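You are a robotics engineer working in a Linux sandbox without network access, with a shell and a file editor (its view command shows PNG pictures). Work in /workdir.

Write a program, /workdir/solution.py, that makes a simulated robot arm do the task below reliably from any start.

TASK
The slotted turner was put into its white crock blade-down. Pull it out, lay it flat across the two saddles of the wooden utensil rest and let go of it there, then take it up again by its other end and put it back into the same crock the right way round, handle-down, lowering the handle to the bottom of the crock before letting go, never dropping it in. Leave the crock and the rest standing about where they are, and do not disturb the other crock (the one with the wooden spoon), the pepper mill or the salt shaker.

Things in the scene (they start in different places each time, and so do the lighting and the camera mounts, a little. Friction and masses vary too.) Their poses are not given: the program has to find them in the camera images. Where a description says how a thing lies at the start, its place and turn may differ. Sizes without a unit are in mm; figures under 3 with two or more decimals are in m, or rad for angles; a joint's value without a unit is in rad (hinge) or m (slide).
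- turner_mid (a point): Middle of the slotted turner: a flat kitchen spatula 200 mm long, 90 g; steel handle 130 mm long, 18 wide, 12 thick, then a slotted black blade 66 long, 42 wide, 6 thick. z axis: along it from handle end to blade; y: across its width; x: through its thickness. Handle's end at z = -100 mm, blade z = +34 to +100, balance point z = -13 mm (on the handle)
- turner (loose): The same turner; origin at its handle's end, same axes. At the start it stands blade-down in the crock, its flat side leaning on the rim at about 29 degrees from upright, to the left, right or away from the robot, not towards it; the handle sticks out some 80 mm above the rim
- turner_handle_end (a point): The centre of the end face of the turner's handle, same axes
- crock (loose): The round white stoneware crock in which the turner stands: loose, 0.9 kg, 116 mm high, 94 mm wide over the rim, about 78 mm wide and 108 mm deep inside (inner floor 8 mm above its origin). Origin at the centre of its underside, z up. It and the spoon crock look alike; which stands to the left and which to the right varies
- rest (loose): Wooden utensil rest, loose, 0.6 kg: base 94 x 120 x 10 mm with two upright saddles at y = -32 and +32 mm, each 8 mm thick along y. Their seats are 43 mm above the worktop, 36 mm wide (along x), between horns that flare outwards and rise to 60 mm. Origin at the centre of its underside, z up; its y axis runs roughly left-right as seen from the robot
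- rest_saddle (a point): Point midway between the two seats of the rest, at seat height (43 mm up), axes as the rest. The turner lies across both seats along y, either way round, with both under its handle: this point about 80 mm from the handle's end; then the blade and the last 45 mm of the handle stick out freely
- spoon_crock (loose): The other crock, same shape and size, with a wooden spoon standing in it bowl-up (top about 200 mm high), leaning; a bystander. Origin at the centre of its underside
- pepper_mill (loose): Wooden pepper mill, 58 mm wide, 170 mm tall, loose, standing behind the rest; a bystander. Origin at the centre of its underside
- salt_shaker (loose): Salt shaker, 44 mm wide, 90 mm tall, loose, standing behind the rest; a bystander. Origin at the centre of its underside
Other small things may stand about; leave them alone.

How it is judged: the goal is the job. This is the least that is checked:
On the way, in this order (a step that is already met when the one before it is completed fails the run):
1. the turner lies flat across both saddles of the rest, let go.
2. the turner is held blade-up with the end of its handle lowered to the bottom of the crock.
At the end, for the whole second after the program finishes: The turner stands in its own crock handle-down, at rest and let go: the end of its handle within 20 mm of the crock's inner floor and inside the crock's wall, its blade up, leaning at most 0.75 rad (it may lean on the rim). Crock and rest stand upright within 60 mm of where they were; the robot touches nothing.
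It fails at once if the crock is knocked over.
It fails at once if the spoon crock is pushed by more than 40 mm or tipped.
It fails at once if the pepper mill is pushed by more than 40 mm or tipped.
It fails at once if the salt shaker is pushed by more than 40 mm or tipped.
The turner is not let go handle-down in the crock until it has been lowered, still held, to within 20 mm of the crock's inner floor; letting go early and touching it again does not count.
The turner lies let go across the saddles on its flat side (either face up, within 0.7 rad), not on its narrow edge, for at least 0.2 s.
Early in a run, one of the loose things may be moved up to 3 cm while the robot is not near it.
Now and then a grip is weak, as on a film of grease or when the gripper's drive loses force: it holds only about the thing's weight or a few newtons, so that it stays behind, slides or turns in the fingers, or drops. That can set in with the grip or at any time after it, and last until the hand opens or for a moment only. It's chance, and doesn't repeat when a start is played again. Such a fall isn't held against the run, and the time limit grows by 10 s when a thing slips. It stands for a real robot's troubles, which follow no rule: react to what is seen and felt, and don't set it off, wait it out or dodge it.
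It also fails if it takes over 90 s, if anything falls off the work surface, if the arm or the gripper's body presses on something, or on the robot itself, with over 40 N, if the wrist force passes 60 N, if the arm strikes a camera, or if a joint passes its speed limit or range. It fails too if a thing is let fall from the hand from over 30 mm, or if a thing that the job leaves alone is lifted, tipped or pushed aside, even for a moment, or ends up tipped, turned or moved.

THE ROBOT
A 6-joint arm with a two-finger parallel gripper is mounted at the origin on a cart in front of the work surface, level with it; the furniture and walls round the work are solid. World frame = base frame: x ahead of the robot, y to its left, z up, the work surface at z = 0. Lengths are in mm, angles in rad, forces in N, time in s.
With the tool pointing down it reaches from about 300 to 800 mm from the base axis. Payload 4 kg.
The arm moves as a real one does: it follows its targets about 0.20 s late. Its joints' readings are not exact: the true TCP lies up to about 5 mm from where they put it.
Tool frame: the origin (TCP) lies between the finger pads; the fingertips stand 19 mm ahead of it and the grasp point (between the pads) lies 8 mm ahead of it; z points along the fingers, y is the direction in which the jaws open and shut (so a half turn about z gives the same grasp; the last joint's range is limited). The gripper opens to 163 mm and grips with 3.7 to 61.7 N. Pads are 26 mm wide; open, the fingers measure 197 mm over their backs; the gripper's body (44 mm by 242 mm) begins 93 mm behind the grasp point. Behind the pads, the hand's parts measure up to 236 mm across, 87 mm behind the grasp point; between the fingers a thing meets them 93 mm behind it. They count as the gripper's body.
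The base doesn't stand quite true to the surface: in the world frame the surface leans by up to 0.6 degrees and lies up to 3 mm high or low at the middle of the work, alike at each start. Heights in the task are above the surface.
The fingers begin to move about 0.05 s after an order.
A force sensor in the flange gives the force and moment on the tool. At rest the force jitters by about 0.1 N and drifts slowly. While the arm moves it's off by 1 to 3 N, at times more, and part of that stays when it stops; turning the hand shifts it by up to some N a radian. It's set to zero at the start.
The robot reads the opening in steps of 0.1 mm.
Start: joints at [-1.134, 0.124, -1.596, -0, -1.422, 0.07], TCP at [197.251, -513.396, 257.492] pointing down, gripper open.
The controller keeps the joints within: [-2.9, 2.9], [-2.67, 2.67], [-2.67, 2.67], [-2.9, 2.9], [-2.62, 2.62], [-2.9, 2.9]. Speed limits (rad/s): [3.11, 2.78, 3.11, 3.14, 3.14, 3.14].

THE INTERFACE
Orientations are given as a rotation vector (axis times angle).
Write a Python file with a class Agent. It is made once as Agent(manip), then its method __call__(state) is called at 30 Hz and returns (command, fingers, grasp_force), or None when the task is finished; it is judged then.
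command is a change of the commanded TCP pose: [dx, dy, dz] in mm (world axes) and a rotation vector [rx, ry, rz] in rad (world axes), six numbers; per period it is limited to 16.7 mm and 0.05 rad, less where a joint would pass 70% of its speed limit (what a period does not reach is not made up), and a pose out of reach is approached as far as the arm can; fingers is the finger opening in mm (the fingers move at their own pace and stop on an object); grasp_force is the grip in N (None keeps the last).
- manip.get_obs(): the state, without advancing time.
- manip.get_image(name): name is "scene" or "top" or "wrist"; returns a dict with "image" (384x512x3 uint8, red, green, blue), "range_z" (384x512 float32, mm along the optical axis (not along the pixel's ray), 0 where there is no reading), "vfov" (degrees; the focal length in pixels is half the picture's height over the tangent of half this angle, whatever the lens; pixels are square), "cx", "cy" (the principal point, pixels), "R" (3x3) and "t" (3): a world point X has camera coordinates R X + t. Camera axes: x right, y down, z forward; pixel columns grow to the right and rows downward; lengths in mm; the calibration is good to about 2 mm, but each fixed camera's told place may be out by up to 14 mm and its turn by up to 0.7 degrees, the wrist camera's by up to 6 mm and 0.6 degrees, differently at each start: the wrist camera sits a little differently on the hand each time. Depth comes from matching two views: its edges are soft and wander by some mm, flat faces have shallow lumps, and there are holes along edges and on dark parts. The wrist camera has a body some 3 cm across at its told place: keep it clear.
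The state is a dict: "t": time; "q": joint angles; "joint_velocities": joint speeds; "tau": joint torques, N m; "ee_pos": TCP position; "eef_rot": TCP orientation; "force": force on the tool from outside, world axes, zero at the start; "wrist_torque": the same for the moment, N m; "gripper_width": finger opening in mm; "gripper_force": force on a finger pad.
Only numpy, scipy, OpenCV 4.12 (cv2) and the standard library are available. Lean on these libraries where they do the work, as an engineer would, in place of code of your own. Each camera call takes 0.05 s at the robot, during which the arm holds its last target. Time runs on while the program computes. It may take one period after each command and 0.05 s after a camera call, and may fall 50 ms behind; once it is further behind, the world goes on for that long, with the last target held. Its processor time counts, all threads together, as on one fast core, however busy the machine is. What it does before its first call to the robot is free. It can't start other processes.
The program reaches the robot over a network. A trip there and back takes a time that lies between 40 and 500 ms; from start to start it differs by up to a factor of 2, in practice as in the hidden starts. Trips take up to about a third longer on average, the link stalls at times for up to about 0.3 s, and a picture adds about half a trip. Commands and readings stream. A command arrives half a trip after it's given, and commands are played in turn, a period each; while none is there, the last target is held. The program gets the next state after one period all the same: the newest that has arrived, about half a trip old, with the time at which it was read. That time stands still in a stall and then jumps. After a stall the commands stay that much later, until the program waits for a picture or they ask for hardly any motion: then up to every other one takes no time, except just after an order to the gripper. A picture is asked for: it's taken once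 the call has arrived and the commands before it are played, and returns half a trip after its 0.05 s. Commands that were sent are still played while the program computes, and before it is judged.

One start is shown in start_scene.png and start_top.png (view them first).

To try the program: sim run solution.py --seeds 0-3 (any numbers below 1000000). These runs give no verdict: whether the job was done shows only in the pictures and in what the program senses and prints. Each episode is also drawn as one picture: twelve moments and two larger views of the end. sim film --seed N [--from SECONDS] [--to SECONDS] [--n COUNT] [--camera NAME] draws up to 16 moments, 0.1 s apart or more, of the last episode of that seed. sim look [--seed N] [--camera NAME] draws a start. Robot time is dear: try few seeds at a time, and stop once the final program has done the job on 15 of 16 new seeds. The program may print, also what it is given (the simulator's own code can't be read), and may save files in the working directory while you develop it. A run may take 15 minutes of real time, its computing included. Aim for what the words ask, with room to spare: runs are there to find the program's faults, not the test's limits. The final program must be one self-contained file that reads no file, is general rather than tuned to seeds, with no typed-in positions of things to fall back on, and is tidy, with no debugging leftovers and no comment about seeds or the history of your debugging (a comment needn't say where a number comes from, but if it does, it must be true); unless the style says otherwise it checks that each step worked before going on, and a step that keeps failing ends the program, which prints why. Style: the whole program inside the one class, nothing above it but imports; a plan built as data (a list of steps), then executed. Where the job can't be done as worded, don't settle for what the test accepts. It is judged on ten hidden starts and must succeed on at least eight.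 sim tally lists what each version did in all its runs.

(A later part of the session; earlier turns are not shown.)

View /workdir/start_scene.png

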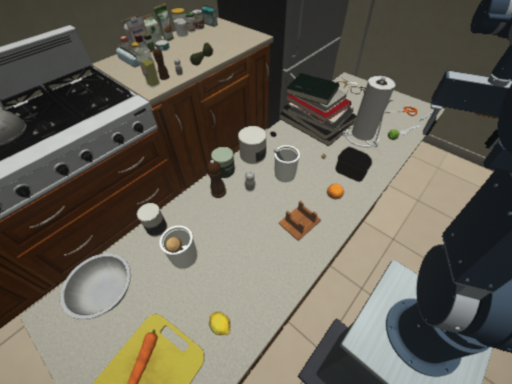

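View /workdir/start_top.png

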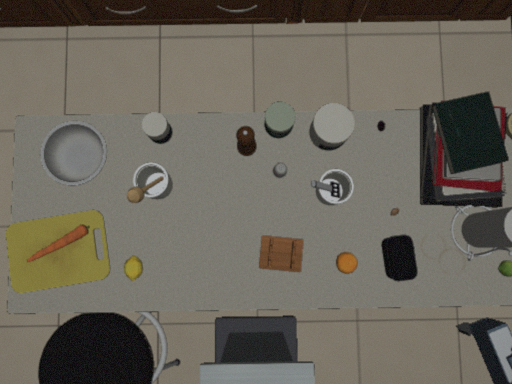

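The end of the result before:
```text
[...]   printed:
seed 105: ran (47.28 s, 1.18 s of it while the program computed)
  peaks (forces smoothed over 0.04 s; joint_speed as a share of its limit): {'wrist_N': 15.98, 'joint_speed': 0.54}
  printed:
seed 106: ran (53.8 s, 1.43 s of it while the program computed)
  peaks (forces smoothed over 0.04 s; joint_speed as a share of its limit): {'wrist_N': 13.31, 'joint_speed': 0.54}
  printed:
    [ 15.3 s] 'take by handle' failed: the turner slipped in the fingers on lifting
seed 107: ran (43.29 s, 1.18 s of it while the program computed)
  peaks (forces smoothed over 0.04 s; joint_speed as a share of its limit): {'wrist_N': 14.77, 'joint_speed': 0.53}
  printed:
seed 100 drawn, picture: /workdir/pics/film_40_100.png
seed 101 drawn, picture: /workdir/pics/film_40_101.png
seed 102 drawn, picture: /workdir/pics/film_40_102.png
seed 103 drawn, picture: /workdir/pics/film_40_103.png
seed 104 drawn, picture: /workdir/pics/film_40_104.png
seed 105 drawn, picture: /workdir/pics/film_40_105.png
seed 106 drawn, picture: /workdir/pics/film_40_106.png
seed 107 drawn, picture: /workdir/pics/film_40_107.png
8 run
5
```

```bash
cd /workdir; cat > ends.py <<'E'
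import sys,glob,cv2,numpy as np
ims=[]
for s in sys.argv[1:]:
    f=max(glob.glob(f'pics/film_*_{s}.png'),key=lambda f:int(f.split('_')[1])); im=cv2.imread(f)
    a=cv2.resize(im[675:,:600],(400,300)); b=cv2.resize(im[775:1045,700:1100],(444,300))
    c=cv2.resize(im[225:450,300:600],(200,150)); d=cv2.resize(im[225:450,600:900],(200,150))
    o=np.hstack([a,b,np.vstack([c,d])]); cv2.putText(o,s,(330,25),0,.8,(0,0,255),2); ims.append(o)
cv2.imwrite('a.png',np.vstack([np.hstack(ims[i:i+2]) for i in range(0,len(ims),2)]))
E
python3 ends.py 100 101 102 103 104 105 106 107; awk 'length>120{print FNR": "$0}' solution.py; sed -n 1,420p solution.py
```

View /workdir/a.png

```text
430:             places = self.lay_options(held, end, blade_costs) if destination == "rest" else self.stand_options(held, end)
852:         parts = [self.lattice((-13, 13), (side * opening / 2, side * (opening / 2 + 19)), (-80, 19)) for side in (1, -1)]
853:         parts += [self.lattice((-20, 20), (side * opening / 2, side * (opening / 2 + 42)), (-100, -78)) for side in (1, -1)]
1015:         fits = [least_squares(lambda x: np.r_[self.turner_distance(surface, moved(x)), 0.1 * x], np.r_[[0.01] * 4, roll],
1100:             matches.append((score[roll, place], self.pose(np.cross(widths[roll], way * axis), way * axis, origins[place])))
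import itertools
from types import SimpleNamespace

import cv2
import numpy as np
from scipy.optimize import least_squares
from scipy.spatial import cKDTree
from scipy.spatial.transform import Rotation


class Agent:
    """Turns a slotted turner round in its crock, by way of a utensil rest.

    Poses are 4x4 matrices; units are mm, rad, N and s.  The turner's origin is its
    handle's end; a "station" is a distance from there along it.  Everything that takes
    time is a generator that yields one pose command per period.
    """

    PLAN = [
        dict(name="survey", action="survey", on_failure="survey"),
        dict(name="closer survey", action="closer_survey", on_failure="closer survey"),
        dict(name="take by handle", action="take", args=("rest",), on_failure="take by handle"),
        dict(name="lay on rest", action="lay_on_rest", on_failure="take by handle"),
        dict(name="check lying", action="check_lying", on_failure="take by handle"),
        dict(name="take by blade", action="take", args=("crock",), on_failure="take by blade"),
        dict(name="stand in crock", action="stand_in_crock", on_failure="take by blade"),
        dict(name="check standing", action="check_standing", on_failure="take by blade"),
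    ]
    MAX_FAILURES = 4
    # By destination: the (end, awkward) kinds of grasp to try, the later ones for a fallen turner.
    GRASP_KINDS = {"rest": [("handle", False), ("handle", True), ("blade", True)],
                   "crock": [("blade", False), ("blade", True)]}

    # Arm geometry, fitted to the robot's joint and pose readings.
    SHOULDER_HEIGHT, SHOULDER_SIDE, UPPER_ARM = 297.42, 15.4, 361.99
    FOREARM, WRIST_SIDE, WRIST_TO_TCP = 509.54, -54.02, 323.5
    # Working range: inside the joint limits, elbow up, away from singular poses.
    Q_LOW = np.array([-2.0, -1.2, -2.6, -2.86, -2.3, -2.86])
    Q_HIGH = np.array([2.0, 1.7, -0.3, 2.86, -0.3, 2.86])
    PERIOD = 1 / 30
    JOINT_SPEED, TURN_SPEED = 1.7, 1.35
    FEELING_SPEED = 20.0      # slower moves feel for contact, and halt while the link stalls

    LENGTH, HANDLE_LENGTH, BALANCE = 200.0, 130.0, 87.0
    STEEL_END, BLADE_START = 126.0, 134.0     # a black neck lies between them
    WIDTH = {"handle": 18.0, "blade": 42.0}
    OPENING = {"handle": 52.0, "blade": 74.0}
    RIM_HEIGHT, RIM_RADIUS, CROCK_FLOOR = 116.0, 43.0, 8.0
    SEAT_HEIGHT, SADDLE_Y = 43.0, 32.0
    GRIP_FORCE, LOWERING_GRIP_FORCE = 48.0, 22.0
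    STANDOFF = 60.0

    # Height map of the things that are to be left alone.
    MAP_ORIGIN, MAP_SHAPE, CELL, MAP_LAYERS = np.array([150.0, -810.0]), (142, 270), 6.0, 70
    UP = np.array([0.0, 0.0, 1.0])

    class Setback(Exception):
        """A step did not work; `resume` may name the step to go back to."""

        def __init__(self, reason, resume=None):
            super().__init__(reason)
            self.resume = resume

    def __init__(self, manip):
        self.manip = manip
        self.state = None
        self.stale_periods = 0        # for how long no new reading has arrived
        self.q = None                 # joint angles of the commanded pose
        self.fingers = 163.0
        self.grip_force = self.GRIP_FORCE
        self.mount_error = None       # true minus told place of the wrist camera, tool axes
        self.told_mount = None
        self.scene_camera = None
        self.table = np.zeros(3)      # z = table . (x, y, 1)
        self.heights = self.distance_field = None
        self.crock = self.rest = None
        self.turner = None            # world pose, while it is known and not held
        self.whereabouts = None       # where to look for it first
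        self.just_let_go = False      # so that it should be in view as the hand stands
        self.held = None              # pose in the tool frame, while it is held
        self.held_end = None
        self.program = self.execute(self.PLAN)

    def __call__(self, state):
        self.stale_periods = self.stale_periods + 1 if self.state and state["t"] == self.state["t"] else 0
        self.state = state
        if self.q is None:
            self.q = np.array(state["q"], float)
        command = next(self.program, None)
        return None if command is None else (command, self.fingers, self.grip_force)

    def execute(self, plan):
        names = [step["name"] for step in plan]
        failures = dict.fromkeys(names, 0)
        index = 0
        while index < len(plan):
            step = plan[index]
            try:
                yield from getattr(self, step["action"])(*step.get("args", ()))
            except self.Setback as setback:
                failures[step["name"]] += 1
                self.report(f"'{step['name']}' failed: {setback}")
                if failures[step["name"]] >= self.MAX_FAILURES:
                    self.report(f"giving up, as '{step['name']}' keeps failing: {setback}")
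                    return
                index = names.index(setback.resume or step["on_failure"])
                yield from self.wait(12)
                self.hand_emptied()
            else:
                self.report(f"'{step['name']}' done")
                index += 1

    def report(self, text):
        print(f"[{self.state['t']:5.1f} s] {text}")

    # ------------------------------------------------------------------ steps

    def survey(self):
        """Calibrate the wrist camera and find the things roughly from above."""
        yield from self.wait(2)
        self.calibrate_wrist_camera()
        shot = self.manip.get_image("scene")
        self.scene_camera = -shot["R"].T @ shot["t"]
        view = self.make_view(self.manip.get_image("top"))
        self.fit_table(view, 35.0)
        view.usable &= ~self.shows_robot(view)
        self.heights = self.rasterize(view.points[view.usable], view.height[view.usable])
        self.crock, handle_top = self.find_turner_crock(view)
        self.rest = self.find_rest(view)
        cells = self.cell_tops()
        cells[..., 2] = 0.0
        handle = np.linspace(self.crock[:2], handle_top[:2], 12)
        self.heights[cKDTree(handle).query(cells[..., :2], distance_upper_bound=30)[0] < 22] = 0
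        self.heights[np.minimum(self.crock_distance(cells), self.rest_distance(cells)) < 15] = 0
        self.update_distance_field()

    def closer_survey(self):
        """Correct the map round the rest with the wrist camera, which is the more exact."""
        self.fingers = self.OPENING["blade"] + 50
        yield from self.travel(self.viewing_pose(self.rest[:3, 3] + [110, 0, 0], 130.0))
        view = yield from self.look()
        self.update_map(view, None)
        self.whereabouts = self.crock + self.RIM_HEIGHT * self.UP

    def take(self, destination):
        """Grasp the turner, wherever it is, so that it can go to its destination; lift it clear."""
        if self.held is not None:
            yield from self.stand_in_crock()
        elif self.fingers == 0 and self.tool()[2, 3] < self.LENGTH + 50:
            yield from self.let_go()
        self.fingers, self.grip_force = self.OPENING["blade"], self.GRIP_FORCE
        if self.turner is None:
            yield from self.locate_turner()
        grasp, turner = yield from self.line_up(destination)

        yield from self.straight(self.backed_off(grasp.tool, 45), 150)
        touched = yield from self.straight(self.backed_off(grasp.tool, 5 if grasp.awkward else 0), 70, guard=8.0)
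        if grasp.awkward and not touched:
            touched = yield from self.straight(grasp.tool, 4, guard=3.0)
        if touched:
            yield from self.straight(self.backed_off(self.tool(), 1.0), 30)
        yield from self.close_on(grasp.end, np.linalg.inv(grasp.tool) @ turner)

        # A short lift shows whether the turner comes along.
        grasped, way_out = self.tool(), self.way_out(turner)
        yield from self.straight(self.shifted(grasped, way_out * 25 / np.linalg.norm(way_out)), 90)
        view = yield from self.look()
        turned, slid = self.measure_hold(view)
        if turned > 0.15 or slid > 9:
            self.grip_force = self.LOWERING_GRIP_FORCE / 2
            yield from self.straight(grasped, 15, guard=4.0)
            yield from self.let_go()
            raise self.Setback("the turner slipped in the fingers on lifting")
        yield from self.straight(self.shifted(grasped, way_out), 200)

    def lay_on_rest(self):
        """Carry the turner over the rest, set it down on both seats and let go."""
        place = self.choose_lay()
        for _ in range(2):
            yield from self.travel(self.carrying_pose(place.tool))
            view = yield from self.look()
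            self.require_hold(view)
            self.update_map(view, view.tool @ self.held)
            side, place = place.side, self.choose_lay(place)
            if place.side == side:
                break
        yield from self.travel(self.shifted(place.tool, 35 * self.UP))

        view = yield from self.look()
        before = self.held
        turned, _ = self.measure_hold(view)
        if turned > 0.7:
            yield from self.straight(self.shifted(self.tool(), 170 * self.UP), 150)
            raise self.Setback("the turner swung down in the fingers")
        sagged = turned > 0.12
        if sagged:
            # It hinges back to level as the saddles take its weight.
            self.report("the turner sags in the fingers; setting it down")
            self.held = before
        tool = self.rest @ place.local @ np.linalg.inv(self.held)
        yield from self.straight(self.shifted(tool, 20 * self.UP), 80)
        yield from self.straight(self.shifted(tool, 3.5 * self.UP), 60)
        yield from self.straight(self.shifted(tool, -4 * self.UP), 5, guard=12.0 if sagged else 3.0)
        yield from self.let_go()

    def check_lying(self):
        """Make sure that the handle lies flat on both seats."""
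        self.just_let_go = False      # the view from above also maps the blade's side
        yield from self.locate_turner()
        local = np.linalg.inv(self.rest) @ self.turner
        if abs(local[1, 2]) < 0.9 or abs(local[2, 0]) < 0.9:
            raise self.Setback("the turner does not lie flat along the rest")
        for y in (-self.SADDLE_Y, self.SADDLE_Y):
            station = (y - local[1, 3]) / local[1, 2]
            x, _, z = self.station_point(local, station)
            if not (25 < station < self.HANDLE_LENGTH and abs(x) < 16 and abs(z - self.SEAT_HEIGHT - 6) < 6):
                raise self.Setback("the handle does not lie on both seats")

    def stand_in_crock(self):
        """Lower the free end of the held turner to the crock's floor and let go."""
        if self.held is None:
            raise self.Setback("the turner is not in the hand")
        low = self.LENGTH if self.held_end == "handle" else 0.0
        plumb = self.held_end == "handle"
        for _ in range(5):
            place = self.choose_stand(plumb)
            rise = self.RIM_HEIGHT - self.CROCK_FLOOR + 25
            yield from self.travel(self.shifted(place.tool, rise * self.UP))
            view = yield from self.look()
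            turned, slid = self.require_hold(view)
            if turned > 0.12 or slid > 12:
                self.report("the turner has moved in the fingers; lining it up again")
                plumb = plumb or turned > 0.12
                continue
            tool = self.translation(self.crock) @ place.local @ np.linalg.inv(self.held)
            self.grip_force = self.LOWERING_GRIP_FORCE
            yield from self.straight(self.shifted(tool, (rise - 10) * self.UP), 100)
            if not (yield from self.straight(self.shifted(tool, 6 * self.UP), 80, guard=8.0)):
                yield from self.straight(self.shifted(tool, -8 * self.UP), 8, guard=3.0)
            view = yield from self.look()
            self.measure_hold(view)
            tip = self.station_point(view.tool @ self.held, low) - self.crock
            if tip[2] < self.CROCK_FLOOR + 10 and np.hypot(*tip[:2]) < 39:
                yield from self.let_go()
                return
            self.report("the turner has not reached the crock's floor; lifting it again")
            self.grip_force = self.GRIP_FORCE
            yield from self.straight(self.shifted(self.tool(), (self.RIM_HEIGHT + 25 - tip[2]) * self.UP), 120)
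        raise self.Setback("the turner cannot be lowered into the crock")

    def check_standing(self):
        """Draw the hand well clear and make sure that the turner stands handle-down."""
        yield from self.retreat()
        yield from self.locate_turner()
        end = self.turner[:3, 3] - self.crock
        if np.hypot(*end[:2]) > 42 or end[2] > self.CROCK_FLOOR + 18 or self.turner[2, 2] < np.cos(0.75):
            raise self.Setback("the turner does not stand handle-down in the crock")

    # ------------------------------------------------------------ hand skills

    def line_up(self, destination):
        """Bring the open hand in front of a grasp; return it and the turner, as seen from there."""
        turner = self.turner
        try:
            for end, awkward in self.GRASP_KINDS[destination]:
                grasp = self.choose_grasp(turner, end, awkward, destination)
                if grasp is not None:
                    break
            else:
                raise self.Setback("no free way to grasp the turner", "take by handle")
            self.fingers = self.OPENING[end]
            yield from self.travel(self.backed_off(grasp.tool, self.STANDOFF))
        finally:
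            self.turner = None
        view = yield from self.look()
        anchor = (self.station_point(turner, grasp.station), grasp.station)
        closer = self.find_turner(view, anchor=anchor, across=turner[:3, 1])
        if closer is None:
            raise self.Setback("the turner is no longer where it was seen")
        tool = closer @ np.linalg.inv(turner) @ grasp.tool
        if (np.linalg.norm(tool[:3, 3] - grasp.tool[:3, 3]) > 12
                or not np.isfinite(self.rate(tool[None], end, slack=True)[0])):
            self.turner = closer
            raise self.Setback("the grasp has to be planned anew")
        return SimpleNamespace(tool=tool, end=end, awkward=awkward), closer

    def close_on(self, end, expected):
        self.fingers = 0.0
        yield from self.wait_for_fingers()
        self.held, self.held_end = expected, end
        width = self.state["gripper_width"]
        if abs(width - self.WIDTH[end]) > 6:
            yield from self.let_go()
            raise self.Setback(f"the fingers closed to {width:.0f} mm, not on the {end}")

    def let_go(self):
        if self.held is not None:
            self.whereabouts = self.station_point(self.tool() @ self.held, self.LENGTH / 2)
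        self.held, self.just_let_go = None, True
        self.fingers = self.OPENING[self.held_end]
        yield from self.wait_for_fingers()
        yield from self.retreat()

    def retreat(self):
        """Draw the open hand back along its fingers or, where there is no room, more upwards."""
        tool = self.tool()
        ways = [upward * self.UP - (1 - upward) * tool[:3, 2] for upward in (0.0, 0.5, 1.0)]
        goals = [self.shifted(tool, self.STANDOFF * way / np.linalg.norm(way)) for way in ways]
        yield from self.follow(self.clearest([self.path_to(goal) for goal in goals]), 150)

    def wait_for_fingers(self):
        """Wait until the fingers have moved and come to a stop, two seconds at most."""
        start, readings = self.state["gripper_width"], {}
        for _ in range(60):
            yield from self.wait(1)
            readings[self.state["t"]] = width = self.state["gripper_width"]
            recent = list(readings.values())[-5:]
            if abs(width - self.fingers) < 1 or (abs(width - start) > 3 and len(recent) == 5 and np.ptp(recent) < 0.3):
                return

    def hand_emptied(self):
        """Whether the fingers have just shut on nothing; if so, note where the turner was lost."""
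        if self.held is None or self.state["gripper_width"] > 3:
            return False
        self.whereabouts = self.station_point(self.measured_tool() @ self.held, self.LENGTH / 2)
        self.whereabouts[2] = min(self.whereabouts[2], self.RIM_HEIGHT)
        self.held = None
        return True

    def check_not_lost(self):
        if self.hand_emptied():
            raise self.Setback("the turner slipped out of the fingers")

    def measure_hold(self, view):
        """Update the turner's pose in the hand; return how far it has swung between the pads and slid.

        Both are infinite if it is not to be seen between the pads.
        """
        station = self.grip_station(self.held)
        expected = view.tool @ self.held
        found = self.find_turner(view, anchor=(self.station_point(expected, station), station),
                                 across=expected[:3, 1], in_hand=True)
        if found is None or self.turner_distance(view.tool[:3, 3], found) > 25:
            return np.inf, np.inf
        before, self.held = self.held, np.linalg.inv(view.tool) @ found
        turned = abs(np.angle(complex(*self.held[[0, 2], 2]) / complex(*before[[0, 2], 2])))
        return turned, abs(self.grip_station(self.held) - station)

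    def require_hold(self, view):
        change = self.measure_hold(view)
        if not np.isfinite(change[0]):
            raise self.Setback("the turner is not to be seen in the hand")
        return change

    def locate_turner(self):
        """Look for the free turner: where it should be, from the side, then over the work area."""
        beside = self.whereabouts - [0, 140 * np.sign(self.whereabouts[1]), 0]
        area = self.rest[:3, 3] + self.lattice((10, 190), (-240, 0, 240), [0])
        area = sorted(area, key=lambda spot: np.linalg.norm(spot - self.whereabouts))
        viewpoints = [self.viewing_pose(self.whereabouts), self.viewing_pose(beside, 40.0)]
        viewpoints += [self.viewing_pose(spot, 130.0) for spot in area]
        if self.just_let_go:
            viewpoints.insert(0, None)
        self.just_let_go = False
        for viewpoint in viewpoints:
            anchor = None
            if viewpoint is None:
                anchor = (self.whereabouts, self.LENGTH / 2)
            else:
                yield from self.travel(viewpoint)
            view = yield from self.look()
            self.turner = self.find_turner(view, anchor=anchor)
            if self.turner is not None:
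                self.whereabouts = self.station_point(self.turner, self.LENGTH / 2)
                self.update_map(view, self.turner)
                return
        raise self.Setback("the turner is nowhere to be seen")

    # ----------------------------------------------- choice of grasp and place

    def grasp_options(self, turner, end, awkward=False):
        """Reachable grasps across the turner's width, cheapest first.

        The fingers meet it at a slant, its long part on the camera's side.  Awkward grasps,
        for a fallen turner, may pinch it with the fingertips and near its balance point.
        """
        # (station, direction of the part on the camera's side): cost
        holds = {(21.0, 1): 0.0} if end == "handle" else {(168.0, -1): 0.0, (180.0, -1): 0.4}
        slants = {1.05: 0.0, 0.9: 0.1, 0.75: 0.4, 1.2: 0.2, 1.38: 0.5, np.pi / 2: 0.8, 1.8: 1.5}
        skews = {(0, 0): 0.0, (0.15, 0): 1.0, (-0.15, 0): 1.0, (0.3, 0): 2.0, (-0.3, 0): 2.0}
        if awkward:
            skews.update({(0, 0.3): 4.0, (0, -0.3): 4.0})
            if end == "handle":
                holds.update({(station, way): cost for way in (1, -1)
                              for station, cost in ((82.0, 0.5), (70.0, 1.5), (97.0, 1.5))})
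                slants.update({1.95: 1.5, 2.1: 2.0})
        twists = [(self.rotation(self.UP * roll), self.rotation(self.UP * yaw)) for roll, yaw in skews]
        options = []
        for (station, way), slant, face in itertools.product(holds, slants, (1, -1)):
            normal = np.array([face, 0.0, 0.0])
            z = np.cos(slant) * way * self.UP - np.sin(slant) * normal
            x = np.sin(slant) * way * self.UP + np.cos(slant) * normal
            depths = {3.0: 0.0}
            lean = abs(np.cos(slant))
            if awkward and lean < (0.55 if abs(station - self.BALANCE) < 20 else 0.1):
                # The fingers' lowest corner reaches 4 mm below the turner's axis.
                depths[19 - (4 - 13 * lean) / np.sin(slant)] = 1.5 + 8 * lean
            for depth in depths:
                square = self.pose(x, z, station * self.UP - depth * z)
                cost = holds[station, way] + slants[slant] + depths[depth]
                options += [SimpleNamespace(tool=turner @ roll @ square @ yaw, square=square, station=station,
                                            cost=cost + penalty)
                            for (roll, yaw), penalty in zip(twists, skews.values())]
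        way_out = self.way_out(turner)
        options = self.ranked(options, lambda tools: self.rate(tools, end))
        options = self.ranked(options, lambda tools: 0.3 * self.rate(self.shifted(tools, way_out), end))
        return self.ranked(options, lambda tools: 0.3 * self.rate(self.backed_off(tools, self.STANDOFF), end))

    def choose_grasp(self, turner, end, awkward, destination):
        """The best grasp, counting how well the turner can be put down with it."""
```

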